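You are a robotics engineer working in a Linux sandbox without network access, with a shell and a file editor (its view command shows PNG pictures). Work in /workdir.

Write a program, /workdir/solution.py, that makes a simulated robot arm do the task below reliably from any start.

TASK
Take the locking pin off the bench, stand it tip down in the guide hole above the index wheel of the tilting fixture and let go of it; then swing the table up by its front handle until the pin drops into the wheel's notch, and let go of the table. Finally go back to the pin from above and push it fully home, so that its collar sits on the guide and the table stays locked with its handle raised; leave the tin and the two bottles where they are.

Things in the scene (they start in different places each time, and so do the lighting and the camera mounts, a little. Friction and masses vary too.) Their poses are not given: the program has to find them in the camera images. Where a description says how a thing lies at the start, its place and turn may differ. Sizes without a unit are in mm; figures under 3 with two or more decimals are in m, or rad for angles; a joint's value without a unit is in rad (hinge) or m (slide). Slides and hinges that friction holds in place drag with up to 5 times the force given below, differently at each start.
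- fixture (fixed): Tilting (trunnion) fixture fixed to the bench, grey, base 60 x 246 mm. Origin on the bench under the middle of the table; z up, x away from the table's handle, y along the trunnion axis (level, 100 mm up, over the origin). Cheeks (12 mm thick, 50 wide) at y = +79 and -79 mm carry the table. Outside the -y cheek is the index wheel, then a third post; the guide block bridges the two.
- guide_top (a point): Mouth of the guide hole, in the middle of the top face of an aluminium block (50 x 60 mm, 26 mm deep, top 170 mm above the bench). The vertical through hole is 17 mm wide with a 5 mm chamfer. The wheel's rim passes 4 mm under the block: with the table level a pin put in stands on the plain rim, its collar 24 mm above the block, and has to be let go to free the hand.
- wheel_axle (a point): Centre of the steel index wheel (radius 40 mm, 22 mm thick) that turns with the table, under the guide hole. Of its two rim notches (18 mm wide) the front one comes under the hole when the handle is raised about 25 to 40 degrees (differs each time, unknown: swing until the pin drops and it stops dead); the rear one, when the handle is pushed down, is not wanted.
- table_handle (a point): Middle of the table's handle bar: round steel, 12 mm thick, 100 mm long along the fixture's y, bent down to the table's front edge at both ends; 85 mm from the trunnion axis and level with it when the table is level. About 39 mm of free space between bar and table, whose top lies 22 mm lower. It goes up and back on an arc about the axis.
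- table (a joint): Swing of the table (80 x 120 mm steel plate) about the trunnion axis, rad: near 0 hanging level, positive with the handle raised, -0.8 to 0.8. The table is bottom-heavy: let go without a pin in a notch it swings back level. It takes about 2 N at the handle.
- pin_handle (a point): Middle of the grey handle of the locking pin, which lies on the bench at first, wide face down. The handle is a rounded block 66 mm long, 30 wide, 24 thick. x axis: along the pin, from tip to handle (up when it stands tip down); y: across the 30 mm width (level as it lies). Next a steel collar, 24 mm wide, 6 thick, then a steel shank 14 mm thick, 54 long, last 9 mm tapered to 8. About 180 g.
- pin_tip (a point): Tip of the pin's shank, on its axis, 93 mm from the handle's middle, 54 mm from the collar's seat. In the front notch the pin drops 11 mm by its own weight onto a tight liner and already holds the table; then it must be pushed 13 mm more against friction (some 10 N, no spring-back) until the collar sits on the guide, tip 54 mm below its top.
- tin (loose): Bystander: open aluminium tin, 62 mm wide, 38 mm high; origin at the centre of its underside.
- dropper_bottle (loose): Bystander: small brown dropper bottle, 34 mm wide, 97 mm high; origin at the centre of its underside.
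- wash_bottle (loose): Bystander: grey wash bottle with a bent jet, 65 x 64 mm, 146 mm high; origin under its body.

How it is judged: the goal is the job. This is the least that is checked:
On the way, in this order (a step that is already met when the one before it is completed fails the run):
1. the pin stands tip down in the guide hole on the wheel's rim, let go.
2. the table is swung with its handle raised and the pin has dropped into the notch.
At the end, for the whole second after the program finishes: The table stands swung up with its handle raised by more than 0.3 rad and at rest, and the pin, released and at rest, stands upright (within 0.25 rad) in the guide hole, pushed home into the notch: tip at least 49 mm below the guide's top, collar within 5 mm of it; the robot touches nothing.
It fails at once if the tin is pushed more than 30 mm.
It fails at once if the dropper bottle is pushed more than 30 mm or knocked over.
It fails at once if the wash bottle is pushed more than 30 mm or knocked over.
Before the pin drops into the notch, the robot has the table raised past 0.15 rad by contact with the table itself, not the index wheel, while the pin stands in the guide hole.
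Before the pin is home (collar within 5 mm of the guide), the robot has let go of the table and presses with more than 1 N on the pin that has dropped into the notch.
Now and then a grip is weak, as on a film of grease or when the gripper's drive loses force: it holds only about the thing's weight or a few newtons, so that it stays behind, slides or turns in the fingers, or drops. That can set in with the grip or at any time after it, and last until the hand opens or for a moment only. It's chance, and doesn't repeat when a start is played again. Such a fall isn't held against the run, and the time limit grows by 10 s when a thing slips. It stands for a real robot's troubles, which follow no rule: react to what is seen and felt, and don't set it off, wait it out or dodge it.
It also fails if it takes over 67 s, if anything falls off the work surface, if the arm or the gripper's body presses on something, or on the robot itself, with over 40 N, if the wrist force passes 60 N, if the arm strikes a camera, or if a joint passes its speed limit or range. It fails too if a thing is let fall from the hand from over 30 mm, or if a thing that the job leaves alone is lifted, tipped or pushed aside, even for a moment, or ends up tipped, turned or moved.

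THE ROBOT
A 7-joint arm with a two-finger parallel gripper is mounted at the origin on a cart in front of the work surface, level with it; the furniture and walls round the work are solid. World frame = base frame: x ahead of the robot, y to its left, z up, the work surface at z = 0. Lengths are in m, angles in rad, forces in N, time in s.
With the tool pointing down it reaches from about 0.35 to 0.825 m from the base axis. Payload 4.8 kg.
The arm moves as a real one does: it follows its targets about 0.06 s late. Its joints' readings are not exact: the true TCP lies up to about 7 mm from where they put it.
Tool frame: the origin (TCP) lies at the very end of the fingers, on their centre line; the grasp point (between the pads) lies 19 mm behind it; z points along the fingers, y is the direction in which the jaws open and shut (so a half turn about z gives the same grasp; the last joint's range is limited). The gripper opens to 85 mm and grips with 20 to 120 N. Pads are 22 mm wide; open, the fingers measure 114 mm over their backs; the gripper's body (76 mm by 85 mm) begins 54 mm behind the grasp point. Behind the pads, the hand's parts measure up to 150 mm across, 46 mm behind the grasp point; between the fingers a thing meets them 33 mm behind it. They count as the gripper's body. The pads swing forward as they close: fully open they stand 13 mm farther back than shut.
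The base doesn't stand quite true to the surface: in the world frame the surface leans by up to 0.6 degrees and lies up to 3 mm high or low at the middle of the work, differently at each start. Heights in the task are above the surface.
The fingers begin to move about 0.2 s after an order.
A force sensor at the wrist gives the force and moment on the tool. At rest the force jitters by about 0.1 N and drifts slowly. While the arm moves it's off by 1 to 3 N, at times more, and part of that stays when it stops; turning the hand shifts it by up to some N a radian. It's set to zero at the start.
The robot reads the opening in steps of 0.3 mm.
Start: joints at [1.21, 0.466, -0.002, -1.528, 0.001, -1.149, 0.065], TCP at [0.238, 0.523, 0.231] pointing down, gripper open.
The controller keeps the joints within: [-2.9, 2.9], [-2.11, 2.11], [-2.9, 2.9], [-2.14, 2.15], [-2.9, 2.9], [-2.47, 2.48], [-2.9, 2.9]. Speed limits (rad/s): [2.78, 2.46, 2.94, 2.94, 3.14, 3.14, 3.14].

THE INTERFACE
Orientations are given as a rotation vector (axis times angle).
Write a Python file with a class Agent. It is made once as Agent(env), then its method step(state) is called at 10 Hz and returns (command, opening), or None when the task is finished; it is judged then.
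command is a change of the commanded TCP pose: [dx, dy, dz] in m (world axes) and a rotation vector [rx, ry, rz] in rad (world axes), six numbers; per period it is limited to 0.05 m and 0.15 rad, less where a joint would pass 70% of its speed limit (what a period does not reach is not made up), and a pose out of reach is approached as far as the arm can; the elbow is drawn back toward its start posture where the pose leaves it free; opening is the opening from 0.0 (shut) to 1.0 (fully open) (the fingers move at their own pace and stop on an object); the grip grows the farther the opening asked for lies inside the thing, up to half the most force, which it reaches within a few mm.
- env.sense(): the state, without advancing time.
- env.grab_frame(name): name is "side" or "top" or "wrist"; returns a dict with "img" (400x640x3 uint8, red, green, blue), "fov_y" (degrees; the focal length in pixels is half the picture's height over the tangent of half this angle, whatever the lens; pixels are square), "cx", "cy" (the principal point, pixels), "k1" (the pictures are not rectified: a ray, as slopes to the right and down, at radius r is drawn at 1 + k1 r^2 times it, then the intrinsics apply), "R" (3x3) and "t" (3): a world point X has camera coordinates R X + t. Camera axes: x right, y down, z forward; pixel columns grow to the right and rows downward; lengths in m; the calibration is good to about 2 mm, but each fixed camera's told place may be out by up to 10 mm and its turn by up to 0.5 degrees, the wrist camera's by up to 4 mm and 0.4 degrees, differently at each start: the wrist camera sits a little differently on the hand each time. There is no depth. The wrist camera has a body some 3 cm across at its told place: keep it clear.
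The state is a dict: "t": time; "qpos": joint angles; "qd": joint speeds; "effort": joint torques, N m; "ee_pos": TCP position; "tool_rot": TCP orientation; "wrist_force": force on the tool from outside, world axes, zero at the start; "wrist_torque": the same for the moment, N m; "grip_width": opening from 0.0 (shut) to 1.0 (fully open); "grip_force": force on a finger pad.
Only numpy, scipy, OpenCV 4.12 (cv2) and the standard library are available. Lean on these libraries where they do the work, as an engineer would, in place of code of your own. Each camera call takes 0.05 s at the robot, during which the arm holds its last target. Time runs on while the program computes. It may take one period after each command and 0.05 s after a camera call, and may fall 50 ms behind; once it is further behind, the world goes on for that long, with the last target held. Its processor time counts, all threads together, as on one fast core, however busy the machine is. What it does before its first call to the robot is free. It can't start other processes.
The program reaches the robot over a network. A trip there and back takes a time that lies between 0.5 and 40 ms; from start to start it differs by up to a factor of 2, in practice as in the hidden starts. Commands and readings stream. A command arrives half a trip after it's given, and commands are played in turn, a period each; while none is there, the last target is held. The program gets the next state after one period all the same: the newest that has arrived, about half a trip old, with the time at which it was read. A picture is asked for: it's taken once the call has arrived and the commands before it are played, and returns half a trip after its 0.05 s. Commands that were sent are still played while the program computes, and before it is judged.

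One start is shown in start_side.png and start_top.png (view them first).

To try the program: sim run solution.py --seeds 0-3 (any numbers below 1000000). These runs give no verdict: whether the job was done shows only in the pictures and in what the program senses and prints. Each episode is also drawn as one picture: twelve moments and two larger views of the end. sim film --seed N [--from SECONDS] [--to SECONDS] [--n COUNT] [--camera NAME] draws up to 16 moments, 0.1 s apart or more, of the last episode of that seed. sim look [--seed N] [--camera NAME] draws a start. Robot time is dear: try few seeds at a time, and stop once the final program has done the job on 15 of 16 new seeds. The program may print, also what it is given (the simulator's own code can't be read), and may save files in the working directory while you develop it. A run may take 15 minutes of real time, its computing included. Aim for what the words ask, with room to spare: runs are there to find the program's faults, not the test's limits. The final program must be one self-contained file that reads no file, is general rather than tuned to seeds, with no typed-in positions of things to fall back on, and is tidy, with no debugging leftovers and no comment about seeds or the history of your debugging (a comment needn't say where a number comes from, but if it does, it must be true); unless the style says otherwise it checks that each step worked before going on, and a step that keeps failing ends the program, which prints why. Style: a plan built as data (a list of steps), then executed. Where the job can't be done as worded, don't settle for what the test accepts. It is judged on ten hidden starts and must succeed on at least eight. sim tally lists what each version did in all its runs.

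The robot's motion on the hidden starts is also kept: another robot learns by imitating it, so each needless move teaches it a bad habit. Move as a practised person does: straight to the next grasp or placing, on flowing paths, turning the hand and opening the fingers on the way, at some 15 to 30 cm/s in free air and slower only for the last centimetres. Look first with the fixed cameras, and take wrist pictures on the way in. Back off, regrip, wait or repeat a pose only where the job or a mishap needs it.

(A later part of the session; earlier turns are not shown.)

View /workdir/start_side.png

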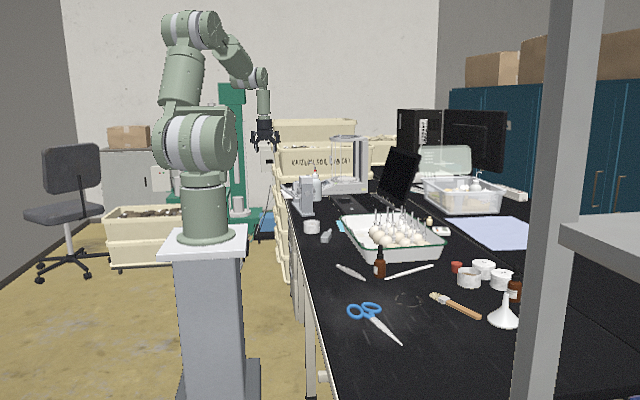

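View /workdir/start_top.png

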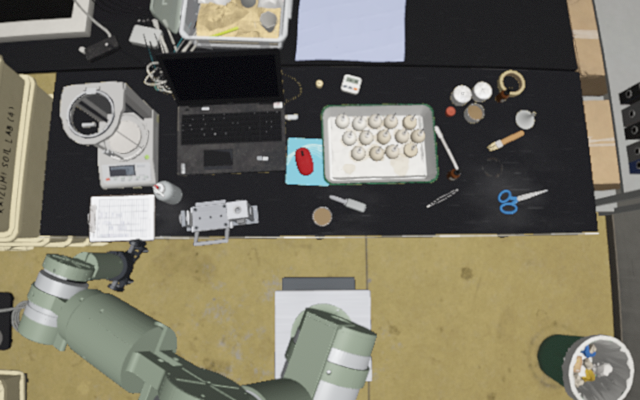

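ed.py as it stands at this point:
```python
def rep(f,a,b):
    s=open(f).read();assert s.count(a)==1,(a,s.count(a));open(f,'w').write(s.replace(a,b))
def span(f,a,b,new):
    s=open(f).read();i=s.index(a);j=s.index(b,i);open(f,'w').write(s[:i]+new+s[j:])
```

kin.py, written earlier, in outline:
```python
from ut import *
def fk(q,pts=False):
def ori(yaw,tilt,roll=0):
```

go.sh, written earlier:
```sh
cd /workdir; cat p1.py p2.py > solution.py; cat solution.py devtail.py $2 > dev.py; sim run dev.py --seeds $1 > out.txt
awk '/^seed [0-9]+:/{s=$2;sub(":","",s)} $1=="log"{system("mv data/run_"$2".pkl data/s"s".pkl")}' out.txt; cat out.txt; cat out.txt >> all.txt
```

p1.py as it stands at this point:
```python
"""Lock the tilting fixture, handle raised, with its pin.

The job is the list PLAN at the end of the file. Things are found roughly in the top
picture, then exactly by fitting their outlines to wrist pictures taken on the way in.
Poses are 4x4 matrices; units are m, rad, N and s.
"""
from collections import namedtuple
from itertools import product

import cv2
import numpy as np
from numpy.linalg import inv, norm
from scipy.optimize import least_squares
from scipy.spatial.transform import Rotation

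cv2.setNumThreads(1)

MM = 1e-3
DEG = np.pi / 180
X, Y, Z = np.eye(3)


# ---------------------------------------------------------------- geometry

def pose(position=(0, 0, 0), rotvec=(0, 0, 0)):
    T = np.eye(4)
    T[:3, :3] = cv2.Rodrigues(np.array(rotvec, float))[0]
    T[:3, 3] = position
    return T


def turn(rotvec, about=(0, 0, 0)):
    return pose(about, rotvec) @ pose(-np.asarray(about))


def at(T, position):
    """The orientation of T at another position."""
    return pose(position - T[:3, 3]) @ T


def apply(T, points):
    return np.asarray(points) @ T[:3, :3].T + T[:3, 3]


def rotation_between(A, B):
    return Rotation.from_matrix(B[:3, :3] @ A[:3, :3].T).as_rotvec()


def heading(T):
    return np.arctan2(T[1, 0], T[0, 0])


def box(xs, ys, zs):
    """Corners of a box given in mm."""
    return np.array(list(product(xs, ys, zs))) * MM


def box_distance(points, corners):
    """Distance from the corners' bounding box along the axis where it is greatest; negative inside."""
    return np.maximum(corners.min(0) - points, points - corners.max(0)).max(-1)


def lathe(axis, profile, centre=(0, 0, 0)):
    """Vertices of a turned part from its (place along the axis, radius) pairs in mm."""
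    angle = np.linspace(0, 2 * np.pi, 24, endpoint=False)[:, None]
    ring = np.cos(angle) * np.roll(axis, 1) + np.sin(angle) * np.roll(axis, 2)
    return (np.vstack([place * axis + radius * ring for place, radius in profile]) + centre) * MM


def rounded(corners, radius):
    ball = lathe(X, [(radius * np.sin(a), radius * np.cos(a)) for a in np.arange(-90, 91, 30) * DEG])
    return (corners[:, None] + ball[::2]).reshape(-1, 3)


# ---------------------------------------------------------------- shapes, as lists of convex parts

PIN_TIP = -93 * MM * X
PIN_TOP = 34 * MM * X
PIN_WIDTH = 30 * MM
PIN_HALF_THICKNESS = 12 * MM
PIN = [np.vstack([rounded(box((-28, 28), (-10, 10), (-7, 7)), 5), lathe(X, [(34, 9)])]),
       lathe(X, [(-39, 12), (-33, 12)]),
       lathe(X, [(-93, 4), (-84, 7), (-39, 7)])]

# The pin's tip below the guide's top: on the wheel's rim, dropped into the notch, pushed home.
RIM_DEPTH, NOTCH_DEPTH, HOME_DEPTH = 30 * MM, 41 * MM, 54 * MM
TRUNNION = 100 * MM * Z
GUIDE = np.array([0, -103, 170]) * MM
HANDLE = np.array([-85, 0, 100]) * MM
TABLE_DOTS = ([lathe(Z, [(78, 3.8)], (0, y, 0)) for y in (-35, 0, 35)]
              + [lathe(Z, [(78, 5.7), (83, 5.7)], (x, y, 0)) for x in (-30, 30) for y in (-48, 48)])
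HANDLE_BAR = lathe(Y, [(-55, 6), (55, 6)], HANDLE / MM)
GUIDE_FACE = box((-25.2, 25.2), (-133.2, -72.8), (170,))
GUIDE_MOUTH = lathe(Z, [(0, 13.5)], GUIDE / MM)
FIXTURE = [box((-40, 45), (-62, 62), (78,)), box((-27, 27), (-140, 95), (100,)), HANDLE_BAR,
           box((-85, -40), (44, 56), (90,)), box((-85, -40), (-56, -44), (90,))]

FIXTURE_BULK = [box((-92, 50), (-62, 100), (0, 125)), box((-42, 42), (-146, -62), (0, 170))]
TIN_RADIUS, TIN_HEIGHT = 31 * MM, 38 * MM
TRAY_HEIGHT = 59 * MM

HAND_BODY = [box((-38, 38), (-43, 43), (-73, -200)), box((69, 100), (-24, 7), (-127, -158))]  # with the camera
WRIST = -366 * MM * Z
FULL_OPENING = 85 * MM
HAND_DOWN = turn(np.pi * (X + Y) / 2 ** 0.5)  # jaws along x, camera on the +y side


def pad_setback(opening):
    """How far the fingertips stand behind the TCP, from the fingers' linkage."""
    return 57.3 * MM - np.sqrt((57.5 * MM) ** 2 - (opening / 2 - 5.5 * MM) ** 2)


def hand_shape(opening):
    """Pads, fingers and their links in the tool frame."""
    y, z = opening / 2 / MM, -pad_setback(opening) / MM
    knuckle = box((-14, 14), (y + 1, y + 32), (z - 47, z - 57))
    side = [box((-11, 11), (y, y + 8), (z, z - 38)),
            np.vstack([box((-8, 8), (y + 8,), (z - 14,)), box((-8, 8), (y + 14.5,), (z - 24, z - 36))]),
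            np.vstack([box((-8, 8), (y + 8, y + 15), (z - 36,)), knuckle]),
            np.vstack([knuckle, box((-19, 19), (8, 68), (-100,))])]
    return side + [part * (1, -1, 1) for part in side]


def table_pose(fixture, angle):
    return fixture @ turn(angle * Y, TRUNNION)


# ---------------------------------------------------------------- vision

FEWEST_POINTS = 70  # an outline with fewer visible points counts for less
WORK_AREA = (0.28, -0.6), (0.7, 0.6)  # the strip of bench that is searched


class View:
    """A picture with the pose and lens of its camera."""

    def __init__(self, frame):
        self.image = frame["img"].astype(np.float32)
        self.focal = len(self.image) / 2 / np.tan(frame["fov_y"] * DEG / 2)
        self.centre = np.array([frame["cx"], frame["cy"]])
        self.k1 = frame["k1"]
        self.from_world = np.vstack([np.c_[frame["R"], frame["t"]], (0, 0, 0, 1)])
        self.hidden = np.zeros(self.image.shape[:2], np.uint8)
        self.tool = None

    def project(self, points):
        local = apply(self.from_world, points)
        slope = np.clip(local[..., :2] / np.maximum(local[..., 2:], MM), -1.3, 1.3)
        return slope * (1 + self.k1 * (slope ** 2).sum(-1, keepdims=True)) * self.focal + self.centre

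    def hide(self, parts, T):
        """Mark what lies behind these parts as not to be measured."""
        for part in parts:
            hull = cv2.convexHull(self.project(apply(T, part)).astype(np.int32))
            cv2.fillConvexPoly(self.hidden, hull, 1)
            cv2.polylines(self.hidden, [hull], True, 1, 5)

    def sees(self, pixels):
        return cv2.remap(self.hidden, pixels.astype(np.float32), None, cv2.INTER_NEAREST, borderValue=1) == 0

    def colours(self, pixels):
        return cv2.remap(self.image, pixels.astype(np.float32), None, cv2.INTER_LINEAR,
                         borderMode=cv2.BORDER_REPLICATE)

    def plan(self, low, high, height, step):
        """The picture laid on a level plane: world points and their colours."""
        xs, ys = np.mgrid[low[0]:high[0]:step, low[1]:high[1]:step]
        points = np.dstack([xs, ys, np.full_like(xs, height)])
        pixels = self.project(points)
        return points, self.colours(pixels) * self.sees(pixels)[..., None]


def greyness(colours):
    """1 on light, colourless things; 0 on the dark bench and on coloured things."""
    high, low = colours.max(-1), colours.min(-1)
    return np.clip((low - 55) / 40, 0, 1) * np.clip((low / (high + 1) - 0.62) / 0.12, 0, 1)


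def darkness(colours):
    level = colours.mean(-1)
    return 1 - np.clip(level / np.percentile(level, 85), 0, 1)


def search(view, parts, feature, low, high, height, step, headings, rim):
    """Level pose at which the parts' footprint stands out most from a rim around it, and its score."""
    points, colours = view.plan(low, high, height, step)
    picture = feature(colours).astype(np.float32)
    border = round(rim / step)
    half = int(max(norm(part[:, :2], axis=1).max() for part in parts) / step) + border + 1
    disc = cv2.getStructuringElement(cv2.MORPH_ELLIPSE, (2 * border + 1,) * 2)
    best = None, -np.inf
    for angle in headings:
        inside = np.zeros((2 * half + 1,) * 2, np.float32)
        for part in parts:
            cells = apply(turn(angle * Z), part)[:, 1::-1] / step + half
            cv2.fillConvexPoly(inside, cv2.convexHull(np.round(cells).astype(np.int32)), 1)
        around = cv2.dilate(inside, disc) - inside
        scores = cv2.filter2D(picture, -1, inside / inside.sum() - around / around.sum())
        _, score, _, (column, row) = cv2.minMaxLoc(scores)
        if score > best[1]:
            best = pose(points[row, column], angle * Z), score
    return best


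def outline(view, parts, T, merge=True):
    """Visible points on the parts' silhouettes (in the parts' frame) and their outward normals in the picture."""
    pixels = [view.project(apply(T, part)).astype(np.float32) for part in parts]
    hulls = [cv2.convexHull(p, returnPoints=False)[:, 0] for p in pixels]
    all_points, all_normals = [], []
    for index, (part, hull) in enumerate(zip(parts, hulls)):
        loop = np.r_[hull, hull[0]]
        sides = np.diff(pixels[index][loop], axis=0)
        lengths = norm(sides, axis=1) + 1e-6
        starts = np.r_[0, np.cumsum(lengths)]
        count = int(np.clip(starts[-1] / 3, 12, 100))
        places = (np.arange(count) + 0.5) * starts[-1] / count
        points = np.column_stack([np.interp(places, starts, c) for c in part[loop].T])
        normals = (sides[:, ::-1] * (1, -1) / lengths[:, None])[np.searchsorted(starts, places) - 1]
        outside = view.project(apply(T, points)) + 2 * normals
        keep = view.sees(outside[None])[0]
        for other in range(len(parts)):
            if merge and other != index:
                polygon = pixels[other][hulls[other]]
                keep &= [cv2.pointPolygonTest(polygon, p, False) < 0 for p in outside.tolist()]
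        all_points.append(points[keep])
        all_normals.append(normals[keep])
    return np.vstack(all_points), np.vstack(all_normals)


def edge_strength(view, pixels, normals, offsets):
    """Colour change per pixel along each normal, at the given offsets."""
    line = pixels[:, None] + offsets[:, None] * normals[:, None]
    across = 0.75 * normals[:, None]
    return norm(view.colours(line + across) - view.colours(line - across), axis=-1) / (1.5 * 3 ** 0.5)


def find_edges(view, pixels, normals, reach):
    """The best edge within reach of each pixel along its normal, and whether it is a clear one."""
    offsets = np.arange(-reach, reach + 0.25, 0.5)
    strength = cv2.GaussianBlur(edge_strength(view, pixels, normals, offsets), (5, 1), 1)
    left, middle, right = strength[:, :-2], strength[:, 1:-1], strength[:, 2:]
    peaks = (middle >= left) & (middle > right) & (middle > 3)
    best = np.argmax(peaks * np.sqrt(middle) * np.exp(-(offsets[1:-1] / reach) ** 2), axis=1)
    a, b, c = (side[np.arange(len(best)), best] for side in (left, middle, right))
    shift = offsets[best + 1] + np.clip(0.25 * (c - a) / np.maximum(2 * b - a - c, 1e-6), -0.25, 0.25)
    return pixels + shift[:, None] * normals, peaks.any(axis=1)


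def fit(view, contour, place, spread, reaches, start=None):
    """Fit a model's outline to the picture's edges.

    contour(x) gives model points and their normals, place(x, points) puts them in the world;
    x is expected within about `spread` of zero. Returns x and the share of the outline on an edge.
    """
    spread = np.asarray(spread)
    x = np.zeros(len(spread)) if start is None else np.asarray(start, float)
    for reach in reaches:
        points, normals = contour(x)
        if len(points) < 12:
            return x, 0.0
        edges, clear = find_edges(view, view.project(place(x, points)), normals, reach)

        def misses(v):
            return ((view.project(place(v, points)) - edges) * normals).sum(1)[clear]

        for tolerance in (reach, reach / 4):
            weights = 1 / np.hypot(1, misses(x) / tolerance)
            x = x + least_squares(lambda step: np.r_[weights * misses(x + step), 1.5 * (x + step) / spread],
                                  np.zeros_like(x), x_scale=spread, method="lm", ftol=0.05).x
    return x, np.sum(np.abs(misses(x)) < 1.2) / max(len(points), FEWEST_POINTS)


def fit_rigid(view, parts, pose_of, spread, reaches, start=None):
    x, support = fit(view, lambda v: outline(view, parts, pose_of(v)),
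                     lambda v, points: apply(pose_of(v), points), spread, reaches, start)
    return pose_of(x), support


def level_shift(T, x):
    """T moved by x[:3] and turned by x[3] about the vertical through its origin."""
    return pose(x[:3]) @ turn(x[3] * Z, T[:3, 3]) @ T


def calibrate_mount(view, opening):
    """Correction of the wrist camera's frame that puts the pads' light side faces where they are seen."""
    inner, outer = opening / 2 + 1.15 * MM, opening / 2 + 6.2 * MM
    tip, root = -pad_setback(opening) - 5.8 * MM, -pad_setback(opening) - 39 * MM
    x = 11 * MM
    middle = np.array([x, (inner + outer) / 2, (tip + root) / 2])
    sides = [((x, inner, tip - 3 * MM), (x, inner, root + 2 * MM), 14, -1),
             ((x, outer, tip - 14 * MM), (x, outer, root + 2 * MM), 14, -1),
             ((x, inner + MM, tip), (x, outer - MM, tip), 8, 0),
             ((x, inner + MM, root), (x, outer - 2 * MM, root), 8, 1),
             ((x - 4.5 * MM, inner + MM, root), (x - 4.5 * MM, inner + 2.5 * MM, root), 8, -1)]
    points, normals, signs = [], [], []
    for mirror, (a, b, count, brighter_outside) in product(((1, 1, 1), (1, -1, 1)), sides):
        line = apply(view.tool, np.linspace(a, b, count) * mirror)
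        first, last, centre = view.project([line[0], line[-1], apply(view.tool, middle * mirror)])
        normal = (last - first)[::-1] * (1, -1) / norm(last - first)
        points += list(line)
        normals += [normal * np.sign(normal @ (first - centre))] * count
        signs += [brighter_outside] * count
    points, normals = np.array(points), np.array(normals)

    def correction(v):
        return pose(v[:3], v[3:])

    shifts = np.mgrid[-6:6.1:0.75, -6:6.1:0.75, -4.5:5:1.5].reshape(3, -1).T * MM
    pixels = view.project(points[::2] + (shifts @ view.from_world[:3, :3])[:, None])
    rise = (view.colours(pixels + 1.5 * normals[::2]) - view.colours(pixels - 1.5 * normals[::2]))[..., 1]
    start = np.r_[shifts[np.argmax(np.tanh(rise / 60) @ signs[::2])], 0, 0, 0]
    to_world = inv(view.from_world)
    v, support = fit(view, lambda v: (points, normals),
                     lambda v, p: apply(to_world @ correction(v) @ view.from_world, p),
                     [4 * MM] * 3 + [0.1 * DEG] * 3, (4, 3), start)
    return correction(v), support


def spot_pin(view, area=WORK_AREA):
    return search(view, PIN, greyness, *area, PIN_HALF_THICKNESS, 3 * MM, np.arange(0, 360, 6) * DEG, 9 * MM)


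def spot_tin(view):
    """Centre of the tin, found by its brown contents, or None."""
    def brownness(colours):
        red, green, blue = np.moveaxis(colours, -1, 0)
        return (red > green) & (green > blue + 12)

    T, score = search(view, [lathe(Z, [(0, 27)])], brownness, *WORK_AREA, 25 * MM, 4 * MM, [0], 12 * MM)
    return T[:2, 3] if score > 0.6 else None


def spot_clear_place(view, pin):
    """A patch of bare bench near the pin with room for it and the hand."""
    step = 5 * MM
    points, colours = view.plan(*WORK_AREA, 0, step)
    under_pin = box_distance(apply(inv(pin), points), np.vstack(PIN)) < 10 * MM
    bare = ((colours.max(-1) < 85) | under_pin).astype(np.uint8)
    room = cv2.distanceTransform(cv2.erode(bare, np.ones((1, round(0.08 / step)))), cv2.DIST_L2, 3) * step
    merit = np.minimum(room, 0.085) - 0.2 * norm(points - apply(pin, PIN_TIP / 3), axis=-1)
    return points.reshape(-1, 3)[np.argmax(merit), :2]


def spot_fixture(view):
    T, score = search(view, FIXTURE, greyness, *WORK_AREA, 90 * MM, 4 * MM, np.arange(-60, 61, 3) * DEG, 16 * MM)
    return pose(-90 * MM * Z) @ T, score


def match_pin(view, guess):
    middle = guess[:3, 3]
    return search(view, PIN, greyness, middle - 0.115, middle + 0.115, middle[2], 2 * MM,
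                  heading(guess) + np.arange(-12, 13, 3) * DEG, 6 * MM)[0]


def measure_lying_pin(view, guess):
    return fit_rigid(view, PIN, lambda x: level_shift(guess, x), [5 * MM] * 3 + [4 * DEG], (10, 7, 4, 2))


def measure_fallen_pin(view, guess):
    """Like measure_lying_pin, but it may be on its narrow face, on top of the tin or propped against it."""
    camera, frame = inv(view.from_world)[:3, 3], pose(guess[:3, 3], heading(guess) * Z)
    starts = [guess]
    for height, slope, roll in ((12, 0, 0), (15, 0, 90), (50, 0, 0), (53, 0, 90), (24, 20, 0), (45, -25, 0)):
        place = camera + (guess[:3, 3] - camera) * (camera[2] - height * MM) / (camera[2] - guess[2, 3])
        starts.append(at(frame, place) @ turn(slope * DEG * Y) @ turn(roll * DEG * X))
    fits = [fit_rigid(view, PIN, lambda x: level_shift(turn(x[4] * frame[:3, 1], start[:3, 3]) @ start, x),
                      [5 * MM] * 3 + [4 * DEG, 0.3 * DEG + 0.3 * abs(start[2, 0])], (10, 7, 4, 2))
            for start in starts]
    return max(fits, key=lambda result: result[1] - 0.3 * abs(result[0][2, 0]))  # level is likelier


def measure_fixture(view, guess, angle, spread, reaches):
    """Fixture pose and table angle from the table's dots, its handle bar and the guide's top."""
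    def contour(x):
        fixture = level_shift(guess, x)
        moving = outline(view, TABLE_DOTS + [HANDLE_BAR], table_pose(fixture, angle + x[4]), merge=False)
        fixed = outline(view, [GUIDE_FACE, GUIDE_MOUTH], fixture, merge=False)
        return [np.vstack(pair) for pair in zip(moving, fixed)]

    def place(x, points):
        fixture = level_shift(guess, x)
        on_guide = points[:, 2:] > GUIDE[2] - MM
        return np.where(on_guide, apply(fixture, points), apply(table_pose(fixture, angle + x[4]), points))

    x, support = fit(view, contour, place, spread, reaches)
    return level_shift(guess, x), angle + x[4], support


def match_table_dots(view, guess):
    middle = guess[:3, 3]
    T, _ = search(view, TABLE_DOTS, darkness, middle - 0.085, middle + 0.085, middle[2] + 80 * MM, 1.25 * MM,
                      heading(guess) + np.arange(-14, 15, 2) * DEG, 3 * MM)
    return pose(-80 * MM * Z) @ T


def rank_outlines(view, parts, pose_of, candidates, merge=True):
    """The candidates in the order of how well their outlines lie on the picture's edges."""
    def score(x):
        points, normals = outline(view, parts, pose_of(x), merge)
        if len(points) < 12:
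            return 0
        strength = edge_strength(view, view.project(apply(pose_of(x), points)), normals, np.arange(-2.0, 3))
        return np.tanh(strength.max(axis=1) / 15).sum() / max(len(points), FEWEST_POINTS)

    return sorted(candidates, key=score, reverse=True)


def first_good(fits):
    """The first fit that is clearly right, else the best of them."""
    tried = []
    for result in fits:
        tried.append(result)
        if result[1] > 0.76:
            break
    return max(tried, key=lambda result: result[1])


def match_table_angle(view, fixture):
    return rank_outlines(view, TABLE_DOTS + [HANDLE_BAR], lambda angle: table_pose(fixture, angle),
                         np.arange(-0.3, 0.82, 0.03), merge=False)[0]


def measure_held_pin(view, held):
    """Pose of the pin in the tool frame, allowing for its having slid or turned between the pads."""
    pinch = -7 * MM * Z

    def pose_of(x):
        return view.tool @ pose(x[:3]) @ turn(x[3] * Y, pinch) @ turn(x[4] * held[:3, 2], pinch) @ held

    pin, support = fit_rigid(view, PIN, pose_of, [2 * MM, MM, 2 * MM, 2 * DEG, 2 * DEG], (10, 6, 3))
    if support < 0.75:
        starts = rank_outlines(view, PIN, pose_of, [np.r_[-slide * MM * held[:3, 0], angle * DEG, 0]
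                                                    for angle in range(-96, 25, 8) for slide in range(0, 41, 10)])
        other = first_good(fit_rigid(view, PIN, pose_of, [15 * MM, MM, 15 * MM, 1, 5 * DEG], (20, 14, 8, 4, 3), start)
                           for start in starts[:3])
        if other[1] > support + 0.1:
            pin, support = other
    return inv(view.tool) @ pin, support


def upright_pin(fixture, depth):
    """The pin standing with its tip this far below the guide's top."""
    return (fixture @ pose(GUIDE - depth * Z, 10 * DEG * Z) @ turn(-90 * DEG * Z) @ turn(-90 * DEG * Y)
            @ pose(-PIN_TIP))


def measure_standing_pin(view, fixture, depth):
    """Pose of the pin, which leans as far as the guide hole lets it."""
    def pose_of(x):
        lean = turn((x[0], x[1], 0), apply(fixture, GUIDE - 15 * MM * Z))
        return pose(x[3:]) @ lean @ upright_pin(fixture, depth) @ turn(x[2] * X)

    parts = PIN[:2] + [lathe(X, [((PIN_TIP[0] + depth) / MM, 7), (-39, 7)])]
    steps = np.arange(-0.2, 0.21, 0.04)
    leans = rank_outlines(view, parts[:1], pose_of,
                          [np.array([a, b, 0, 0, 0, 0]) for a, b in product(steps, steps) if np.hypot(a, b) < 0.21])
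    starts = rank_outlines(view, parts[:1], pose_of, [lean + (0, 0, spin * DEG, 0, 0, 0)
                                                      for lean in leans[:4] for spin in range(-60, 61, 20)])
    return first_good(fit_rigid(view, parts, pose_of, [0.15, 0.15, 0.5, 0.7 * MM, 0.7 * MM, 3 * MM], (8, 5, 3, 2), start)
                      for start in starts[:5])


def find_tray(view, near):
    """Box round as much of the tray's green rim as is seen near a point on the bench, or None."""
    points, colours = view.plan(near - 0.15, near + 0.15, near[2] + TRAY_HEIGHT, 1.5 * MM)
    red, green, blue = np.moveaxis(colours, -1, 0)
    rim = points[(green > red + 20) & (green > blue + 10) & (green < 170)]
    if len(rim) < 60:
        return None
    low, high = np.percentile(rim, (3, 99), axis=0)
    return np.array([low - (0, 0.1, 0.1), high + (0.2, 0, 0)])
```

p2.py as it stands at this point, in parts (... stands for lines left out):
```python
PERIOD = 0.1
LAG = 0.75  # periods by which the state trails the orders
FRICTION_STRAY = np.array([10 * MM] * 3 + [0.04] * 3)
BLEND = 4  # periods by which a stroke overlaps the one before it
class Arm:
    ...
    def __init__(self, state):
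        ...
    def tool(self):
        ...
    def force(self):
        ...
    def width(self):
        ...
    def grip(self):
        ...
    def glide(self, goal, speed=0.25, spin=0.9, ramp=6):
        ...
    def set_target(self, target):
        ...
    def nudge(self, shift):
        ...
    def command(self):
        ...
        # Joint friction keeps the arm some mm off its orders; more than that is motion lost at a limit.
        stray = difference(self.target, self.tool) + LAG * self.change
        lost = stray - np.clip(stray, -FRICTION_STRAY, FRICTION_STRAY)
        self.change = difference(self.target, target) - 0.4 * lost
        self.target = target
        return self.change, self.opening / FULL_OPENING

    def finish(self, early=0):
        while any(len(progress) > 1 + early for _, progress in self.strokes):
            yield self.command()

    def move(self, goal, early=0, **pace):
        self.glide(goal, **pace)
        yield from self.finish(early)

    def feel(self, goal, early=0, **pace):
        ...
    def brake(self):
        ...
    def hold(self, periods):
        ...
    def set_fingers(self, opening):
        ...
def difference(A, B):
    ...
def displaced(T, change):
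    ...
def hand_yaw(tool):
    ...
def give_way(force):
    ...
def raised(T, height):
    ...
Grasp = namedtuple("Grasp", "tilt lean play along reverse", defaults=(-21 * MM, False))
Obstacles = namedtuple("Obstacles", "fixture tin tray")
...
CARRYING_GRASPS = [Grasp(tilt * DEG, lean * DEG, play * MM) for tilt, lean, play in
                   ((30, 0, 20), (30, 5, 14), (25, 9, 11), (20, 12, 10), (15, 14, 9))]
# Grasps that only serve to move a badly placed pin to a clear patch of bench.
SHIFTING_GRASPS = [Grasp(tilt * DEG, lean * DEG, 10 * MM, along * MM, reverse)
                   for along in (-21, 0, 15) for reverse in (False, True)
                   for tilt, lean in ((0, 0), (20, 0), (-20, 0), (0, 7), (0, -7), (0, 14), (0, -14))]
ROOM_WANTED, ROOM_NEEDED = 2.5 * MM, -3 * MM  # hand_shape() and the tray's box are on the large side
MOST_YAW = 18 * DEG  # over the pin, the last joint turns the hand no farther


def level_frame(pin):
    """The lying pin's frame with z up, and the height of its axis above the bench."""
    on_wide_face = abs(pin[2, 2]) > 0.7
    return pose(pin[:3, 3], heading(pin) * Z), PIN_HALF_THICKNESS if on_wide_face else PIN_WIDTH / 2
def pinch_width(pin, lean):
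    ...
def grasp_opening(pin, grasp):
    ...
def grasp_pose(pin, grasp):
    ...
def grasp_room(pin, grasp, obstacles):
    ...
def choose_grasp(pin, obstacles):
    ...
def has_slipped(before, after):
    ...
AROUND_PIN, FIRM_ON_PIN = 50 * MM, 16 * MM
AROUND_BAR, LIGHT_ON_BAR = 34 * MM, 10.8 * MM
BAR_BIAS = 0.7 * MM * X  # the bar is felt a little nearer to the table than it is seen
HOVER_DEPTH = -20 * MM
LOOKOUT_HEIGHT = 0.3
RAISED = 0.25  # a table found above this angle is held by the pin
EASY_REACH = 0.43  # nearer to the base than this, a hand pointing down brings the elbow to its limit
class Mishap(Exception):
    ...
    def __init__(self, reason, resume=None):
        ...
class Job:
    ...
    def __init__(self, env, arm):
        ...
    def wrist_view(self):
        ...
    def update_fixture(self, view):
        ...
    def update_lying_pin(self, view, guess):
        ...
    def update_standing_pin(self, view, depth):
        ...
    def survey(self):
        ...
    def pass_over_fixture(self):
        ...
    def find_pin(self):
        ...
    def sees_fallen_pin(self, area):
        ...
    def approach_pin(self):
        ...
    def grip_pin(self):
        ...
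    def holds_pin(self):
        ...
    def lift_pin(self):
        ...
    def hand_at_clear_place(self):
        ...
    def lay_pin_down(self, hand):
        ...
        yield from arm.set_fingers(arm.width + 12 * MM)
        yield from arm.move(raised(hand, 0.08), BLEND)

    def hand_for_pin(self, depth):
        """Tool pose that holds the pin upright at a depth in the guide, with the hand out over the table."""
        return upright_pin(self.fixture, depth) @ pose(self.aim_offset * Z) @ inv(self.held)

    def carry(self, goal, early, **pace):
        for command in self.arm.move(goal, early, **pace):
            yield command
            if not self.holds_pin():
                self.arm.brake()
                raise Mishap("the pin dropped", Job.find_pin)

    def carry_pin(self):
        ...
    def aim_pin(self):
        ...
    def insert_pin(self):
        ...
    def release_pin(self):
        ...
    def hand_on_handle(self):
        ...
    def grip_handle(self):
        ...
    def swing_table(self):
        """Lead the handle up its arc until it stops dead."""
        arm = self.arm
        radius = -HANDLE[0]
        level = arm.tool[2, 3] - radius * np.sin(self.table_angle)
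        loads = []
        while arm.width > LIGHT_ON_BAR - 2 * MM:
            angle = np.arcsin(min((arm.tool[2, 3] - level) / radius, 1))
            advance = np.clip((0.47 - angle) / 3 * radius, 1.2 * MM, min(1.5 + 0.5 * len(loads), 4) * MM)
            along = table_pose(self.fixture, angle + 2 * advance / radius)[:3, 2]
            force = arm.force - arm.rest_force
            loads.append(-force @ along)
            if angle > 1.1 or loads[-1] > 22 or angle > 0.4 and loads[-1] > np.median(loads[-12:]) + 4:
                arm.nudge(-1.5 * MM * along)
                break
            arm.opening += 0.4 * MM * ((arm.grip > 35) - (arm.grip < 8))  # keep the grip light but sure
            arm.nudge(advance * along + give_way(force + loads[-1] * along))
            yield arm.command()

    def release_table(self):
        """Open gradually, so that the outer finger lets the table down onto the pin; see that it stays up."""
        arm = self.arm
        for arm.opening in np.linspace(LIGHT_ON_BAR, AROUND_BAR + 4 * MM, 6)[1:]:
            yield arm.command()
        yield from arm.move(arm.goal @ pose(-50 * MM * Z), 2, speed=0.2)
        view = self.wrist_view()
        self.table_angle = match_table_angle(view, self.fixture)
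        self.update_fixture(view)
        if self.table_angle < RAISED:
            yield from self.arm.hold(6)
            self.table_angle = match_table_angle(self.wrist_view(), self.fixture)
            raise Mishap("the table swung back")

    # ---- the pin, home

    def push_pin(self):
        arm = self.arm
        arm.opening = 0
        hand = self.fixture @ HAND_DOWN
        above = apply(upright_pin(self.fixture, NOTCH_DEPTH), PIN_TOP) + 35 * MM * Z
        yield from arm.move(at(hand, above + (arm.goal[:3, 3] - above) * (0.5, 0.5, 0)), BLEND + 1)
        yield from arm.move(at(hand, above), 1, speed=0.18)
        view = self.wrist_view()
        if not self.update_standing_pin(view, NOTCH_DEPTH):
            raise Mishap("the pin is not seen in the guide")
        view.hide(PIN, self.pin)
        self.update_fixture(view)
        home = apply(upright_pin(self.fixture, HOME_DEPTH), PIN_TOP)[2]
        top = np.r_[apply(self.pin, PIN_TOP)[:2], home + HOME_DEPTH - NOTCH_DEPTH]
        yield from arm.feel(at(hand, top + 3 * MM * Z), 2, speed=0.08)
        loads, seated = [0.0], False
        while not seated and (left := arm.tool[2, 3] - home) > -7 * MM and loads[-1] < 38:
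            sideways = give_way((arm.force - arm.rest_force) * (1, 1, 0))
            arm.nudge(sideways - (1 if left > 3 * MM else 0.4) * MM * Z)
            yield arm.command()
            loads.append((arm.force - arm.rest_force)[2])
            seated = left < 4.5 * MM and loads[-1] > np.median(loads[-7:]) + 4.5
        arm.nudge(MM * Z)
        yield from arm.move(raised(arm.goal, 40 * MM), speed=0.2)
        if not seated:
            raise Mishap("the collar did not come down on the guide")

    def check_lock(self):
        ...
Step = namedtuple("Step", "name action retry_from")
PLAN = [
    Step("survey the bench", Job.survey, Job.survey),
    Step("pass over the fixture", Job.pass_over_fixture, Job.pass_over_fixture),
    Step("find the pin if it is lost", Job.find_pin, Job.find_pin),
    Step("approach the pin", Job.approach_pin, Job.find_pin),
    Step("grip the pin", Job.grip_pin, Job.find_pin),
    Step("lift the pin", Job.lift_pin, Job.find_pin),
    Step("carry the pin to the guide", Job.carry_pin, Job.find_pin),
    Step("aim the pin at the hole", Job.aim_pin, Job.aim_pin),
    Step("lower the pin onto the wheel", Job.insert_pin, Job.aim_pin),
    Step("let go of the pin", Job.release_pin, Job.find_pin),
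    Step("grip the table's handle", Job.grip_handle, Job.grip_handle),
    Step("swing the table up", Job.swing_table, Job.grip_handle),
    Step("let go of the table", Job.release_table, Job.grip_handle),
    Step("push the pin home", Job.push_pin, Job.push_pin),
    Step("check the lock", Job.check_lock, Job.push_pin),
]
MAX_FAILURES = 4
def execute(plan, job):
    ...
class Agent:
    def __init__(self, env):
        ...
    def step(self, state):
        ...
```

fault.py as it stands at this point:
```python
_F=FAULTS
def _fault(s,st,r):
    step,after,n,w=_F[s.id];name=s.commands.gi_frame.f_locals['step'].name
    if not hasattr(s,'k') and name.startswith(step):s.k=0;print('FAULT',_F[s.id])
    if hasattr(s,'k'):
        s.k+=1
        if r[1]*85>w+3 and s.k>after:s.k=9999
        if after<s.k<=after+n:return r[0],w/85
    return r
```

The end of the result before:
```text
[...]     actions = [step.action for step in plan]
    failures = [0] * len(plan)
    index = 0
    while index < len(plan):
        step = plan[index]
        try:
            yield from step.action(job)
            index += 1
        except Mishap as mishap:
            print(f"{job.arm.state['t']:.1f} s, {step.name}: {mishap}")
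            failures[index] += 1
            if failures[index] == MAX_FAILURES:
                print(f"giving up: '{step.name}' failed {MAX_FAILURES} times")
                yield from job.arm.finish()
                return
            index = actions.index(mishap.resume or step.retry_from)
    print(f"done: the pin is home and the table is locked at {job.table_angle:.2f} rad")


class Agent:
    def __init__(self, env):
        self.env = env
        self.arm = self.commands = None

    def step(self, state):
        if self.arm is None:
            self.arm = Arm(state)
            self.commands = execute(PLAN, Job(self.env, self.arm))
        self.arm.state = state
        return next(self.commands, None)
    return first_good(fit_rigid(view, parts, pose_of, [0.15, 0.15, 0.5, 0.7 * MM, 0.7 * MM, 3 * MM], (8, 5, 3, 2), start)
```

```bash
cd /workdir; python3 - <<'E'
from ed import *
rep('p1.py',"""    return first_good(fit_rigid(view, parts, pose_of, [0.15, 0.15, 0.5, 0.7 * MM, 0.7 * MM, 3 * MM], (8, 5, 3, 2), start)
                      for start in starts[:5])""","""    spread = [0.15, 0.15, 0.5, 0.7 * MM, 0.7 * MM, 3 * MM]
    return first_good(fit_rigid(view, parts, pose_of, spread, (8, 5, 3, 2), start) for start in starts[:5])""")
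rep('p2.py',"MOST_YAW = 18","MOST_YAW = 21")
rep('p2.py',"""        for arm.opening in np.linspace(LIGHT_ON_BAR, AROUND_BAR + 4 * MM, 6)[1:]:
""","""        for opening in np.linspace(LIGHT_ON_BAR, AROUND_BAR + 4 * MM, 6)[1:]:
            arm.opening = opening
""")
rep('p2.py',"            arm.opening += 0.4 * MM * ((arm.grip > 35) - (arm.grip < 8))  # keep the grip light but sure\n","""            ease = 0.4 * MM * ((arm.grip > 35) - (arm.grip < 8))  # keep the grip light but sure
            arm.opening = max(arm.opening + ease, LIGHT_ON_BAR - 3 * MM)
""")
rep('p2.py','until it stops dead."""','until it stops dead, or slips out of the fingers."""')
rep('p2.py',"    def push_pin(self):\n",'    def push_pin(self):\n        """Press on the pin\'s top with shut fingers until the force jumps as the collar meets the guide."""\n')
rep('p2.py',"    def finish(self, early=0):\n",'    def finish(self, early=0):\n        """Play the strokes until `early` periods of them are left, for the next stroke to blend with."""\n')
rep('p2.py',"    def carry(self, goal, early, **pace):\n",'    def carry(self, goal, early, **pace):\n        """Move with the pin in the hand, and stop if it drops."""\n')
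rep('p1.py',"    ball = lathe(","""    \"\"\"Vertices of a box grown by a radius in mm.\"\"\"
    ball = lathe(""")
rep('p1.py',"    sides = [((x, inner","    # Edges of a pad: two ends, number of samples, and +1 or -1 if it is lighter or darker outside.\n    sides = [((x, inner")
rep('p1.py',"    x is expected within about `spread` of zero. Returns x and the share of the outline on an edge.","    x is expected within about `spread` of zero; edges are sought within each of the `reaches` (pixels)\n    in turn. Returns x and its support: the share of the outline that lies on an edge.")
from kin import *
q1=go(Q0,np.array([.42,.25,.23]),ori(0,0))
for p in ([.39,-.3,.01],[.39,-.15,.01]):print(go(q1,np.array(p),ori(21,30),25).round(2))
E
cat > f.py <<'E'
_hp=Job.hand_for_pin;_ID=[0]
Job.hand_for_pin=lambda s,d:pose([0,(.008,-.009,0,0)[_ID[0]],0])@_hp(s,d)
E
sed "s/FAULTS/[('x',0,0,0),('x',0,0,0),('swing',2,99,11.93),('carry',4,6,29.86)]/;s/^    step,after/    _ID[0]=s.id;step,after/" fault.py >> f.py; bash go.sh 29-32 f.py | grep 'seed.*[(:]\|peaks\|done\|maxF\| s, \|log\|held\|Error\|giving' | grep -v drawn
```

```text
[-0.81  0.92  0.1  -1.43  0.16 -1.27 -2.75]
[-0.61  0.8   0.08 -1.72  0.29 -1.06 -2.68]
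seed 29: ran (31.76 s, 0.62 s of it while the program computed)
  peaks (forces smoothed over 0.04 s; joint_speed as a share of its limit): {'wrist_N': 23.0, 'joint_speed': 0.55}
    log 0
      8.4 held_pin [-17.3   0.4 -13.5] [-87.9   1.  -47.7] [1.0]
      11.5 held_pin [-17.    0.4 -14.3] [-87.7   1.  -48.1] [0.946]
    12.7 s, lower the pin onto the wheel: the tip missed the hole
      13.6 held_pin [-17.2   0.5 -13.8] [-87.9   1.2 -47.7] [0.964]
    done: the pin is home and the table is locked at 0.55 rad
    maxF {'lift the pin': 22, 'lower the pin onto the wheel': 20, 'let go of the pin': 9, "grip the table's handle": 12, 'swing the table up': 22, 'let go of the table': 23, 'push the pin home': 23}
seed 30: ran (49.32 s, 1.31 s of it while the program computed)
  peaks (forces smoothed over 0.04 s; joint_speed as a share of its limit): {'wrist_N': 39.57, 'joint_speed': 0.53}
    log 3
      8.2 held_pin [-17.5   0.4 -14.1] [-88.3   0.6 -47. ] [1.0]
    9.5 s, carry the pin to the guide: the pin dropped
    21.3 s, lift the pin: the pin lay badly and has been moved to a clear place
      30.0 held_pin [-17.9   0.1 -11.7] [-88.1   0.  -47.4] [0.991]
      33.0 held_pin [-17.9   0.2 -11.6] [-88.7   0.3 -46.2] [0.913]
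    done: the pin is home and the table is locked at 0.40 rad
    maxF {'lift the pin': 37, "grip the table's handle": 8, 'swing the table up': 19, 'let go of the table': 11, 'push the pin home': 19}
seed 31: ran (27.97 s, 0.43 s of it while the program computed)
  peaks (forces smoothed over 0.04 s; joint_speed as a share of its limit): {'wrist_N': 23.6, 'joint_speed': 0.56}
    log 2
      8.1 held_pin [-17.9   0.4 -11.5] [-88.1  -0.  -47.3] [0.973]
      11.0 held_pin [-17.7   0.3 -12.1] [-88.2   0.2 -47.2] [0.983]
    done: the pin is home and the table is locked at 0.44 rad
    maxF {'lift the pin': 23, "grip the table's handle": 10, 'swing the table up': 17, 'let go of the table': 9, 'push the pin home': 21}
seed 32: ran (31.57 s, 0.73 s of it while the program computed)
  peaks (forces smoothed over 0.04 s; joint_speed as a share of its limit): {'wrist_N': 23.56, 'joint_speed': 0.7}
    log 1
      7.2 held_pin [-17.3   0.3 -12.8] [-88.5   0.2 -46.6] [0.974]
      9.8 held_pin [-17.    0.4 -13.9] [-88.1   0.3 -47.3] [0.911]
    11.0 s, lower the pin onto the wheel: the tip missed the hole
      11.9 held_pin [-17.    0.4 -13.9] [-88.1   0.3 -47.2] [0.929]
    13.0 s, lower the pin onto the wheel: the tip missed the hole
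      13.9 held_pin [-17.1   0.4 -13.7] [-88.2   0.2 -47.1] [0.964]
    done: the pin is home and the table is locked at 0.42 rad
    maxF {'lift the pin': 22, 'lower the pin onto the wheel': 14, 'let go of the pin': 8, "grip the table's handle": 14, 'swing the table up': 23, 'let go of the table': 10, 'push the pin home': 20}
```

```bash
cd /workdir; cat p1.py p2.py > solution.py; grep -n -i 'seed\|print(\|open(\|GAIN' solution.py | grep -vi against; sim run solution.py --seeds 1000-1007 | tee fin.txt | grep -v 'printed\|drawn'; sim run solution.py --seeds 1008-1015 | tee -a fin.txt | grep -v 'printed\|drawn'; grep drawn fin.txt | wc -l
```

```text
1075:            print(f"{job.arm.state['t']:.1f} s, {step.name}: {mishap}")
1078:                print(f"giving up: '{step.name}' failed {MAX_FAILURES} times")
1082:    print(f"done: the pin is home and the table is locked at {job.table_angle:.2f} rad")
seed 1000: ran (27.6 s, 0.38 s of it while the program computed)
  peaks (forces smoothed over 0.04 s; joint_speed as a share of its limit): {'wrist_N': 24.24, 'joint_speed': 0.5}
    done: the pin is home and the table is locked at 0.45 rad
seed 1001: ran (28.91 s, 0.38 s of it while the program computed)
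  peaks (forces smoothed over 0.04 s; joint_speed as a share of its limit): {'wrist_N': 25.07, 'joint_speed': 0.51}
    done: the pin is home and the table is locked at 0.57 rad
seed 1002: ran (28.95 s, 0.52 s of it while the program computed)
  peaks (forces smoothed over 0.04 s; joint_speed as a share of its limit): {'wrist_N': 23.93, 'joint_speed': 0.54}
    done: the pin is home and the table is locked at 0.53 rad
seed 1003: ran (27.82 s, 0.39 s of it while the program computed)
  peaks (forces smoothed over 0.04 s; joint_speed as a share of its limit): {'wrist_N': 24.64, 'joint_speed': 0.54}
    done: the pin is home and the table is locked at 0.45 rad
seed 1004: ran (28.51 s, 0.38 s of it while the program computed)
  peaks (forces smoothed over 0.04 s; joint_speed as a share of its limit): {'wrist_N': 22.37, 'joint_speed': 0.5}
    done: the pin is home and the table is locked at 0.45 rad
seed 1005: ran (28.33 s, 0.49 s of it while the program computed)
  peaks (forces smoothed over 0.04 s; joint_speed as a share of its limit): {'wrist_N': 23.05, 'joint_speed': 0.52}
    done: the pin is home and the table is locked at 0.44 rad
seed 1006: ran (27.87 s, 0.45 s of it while the program computed)
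  peaks (forces smoothed over 0.04 s; joint_speed as a share of its limit): {'wrist_N': 23.43, 'joint_speed': 0.52}
    done: the pin is home and the table is locked at 0.43 rad
seed 1007: ran (23.57 s, 2.74 s of it while the program computed)
  peaks (forces smoothed over 0.04 s; joint_speed as a share of its limit): {'wrist_N': 1.59, 'joint_speed': 0.25}
    5.4 s, grip the pin: the pin does not lie where it was expected
    10.6 s, find the pin if it is lost: the pin is nowhere to be seen
    14.4 s, find the pin if it is lost: the pin is nowhere to be seen
    18.2 s, find the pin if it is lost: the pin is nowhere to be seen
    22.0 s, find the pin if it is lost: the pin is nowhere to be seen
    giving up: 'find the pin if it is lost' failed 4 times
8 run
seed 1008: ran (27.81 s, 0.37 s of it while the program computed)
  peaks (forces smoothed over 0.04 s; joint_speed as a share of its limit): {'wrist_N': 23.67, 'joint_speed': 0.41}
    done: the pin is home and the table is locked at 0.38 rad
seed 1009: ran (27.4 s, 0.37 s of it while the program computed)
  peaks (forces smoothed over 0.04 s; joint_speed as a share of its limit): {'wrist_N': 22.1, 'joint_speed': 0.51}
    done: the pin is home and the table is locked at 0.42 rad
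seed 1010: ran (27.99 s, 0.45 s of it while the program computed)
  peaks (forces smoothed over 0.04 s; joint_speed as a share of its limit): {'wrist_N': 26.52, 'joint_speed': 0.47}
    done: the pin is home and the table is locked at 0.40 rad
seed 1011: ran (29.16 s, 0.43 s of it while the program computed)
  peaks (forces smoothed over 0.04 s; joint_speed as a share of its limit): {'wrist_N': 23.99, 'joint_speed': 0.53}
    done: the pin is home and the table is locked at 0.55 rad
seed 1012: ran (28.12 s, 0.38 s of it while the program computed)
  peaks (forces smoothed over 0.04 s; joint_speed as a share of its limit): {'wrist_N': 23.67, 'joint_speed': 0.48}
    done: the pin is home and the table is locked at 0.48 rad
seed 1013: ran (27.55 s, 4.79 s of it while the program computed)
  peaks (forces smoothed over 0.04 s; joint_speed as a share of its limit): {'wrist_N': 1.55, 'joint_speed': 0.25}
    3.4 s, approach the pin: the pin does not lie where it was expected
    9.1 s, find the pin if it is lost: the pin is nowhere to be seen
    14.7 s, find the pin if it is lost: the pin is nowhere to be seen
    20.2 s, find the pin if it is lost: the pin is nowhere to be seen
    25.8 s, find the pin if it is lost: the pin is nowhere to be seen
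    giving up: 'find the pin if it is lost' failed 4 times
seed 1014: ran (28.4 s, 0.37 s of it while the program computed)
  peaks (forces smoothed over 0.04 s; joint_speed as a share of its limit): {'wrist_N': 22.74, 'joint_speed': 0.48}
    done: the pin is home and the table is locked at 0.48 rad
seed 1015: ran (28.69 s, 0.36 s of it while the program computed)
  peaks (forces smoothed over 0.04 s; joint_speed as a share of its limit): {'wrist_N': 21.31, 'joint_speed': 0.56}
    done: the pin is home and the table is locked at 0.57 rad
8 run
16
```

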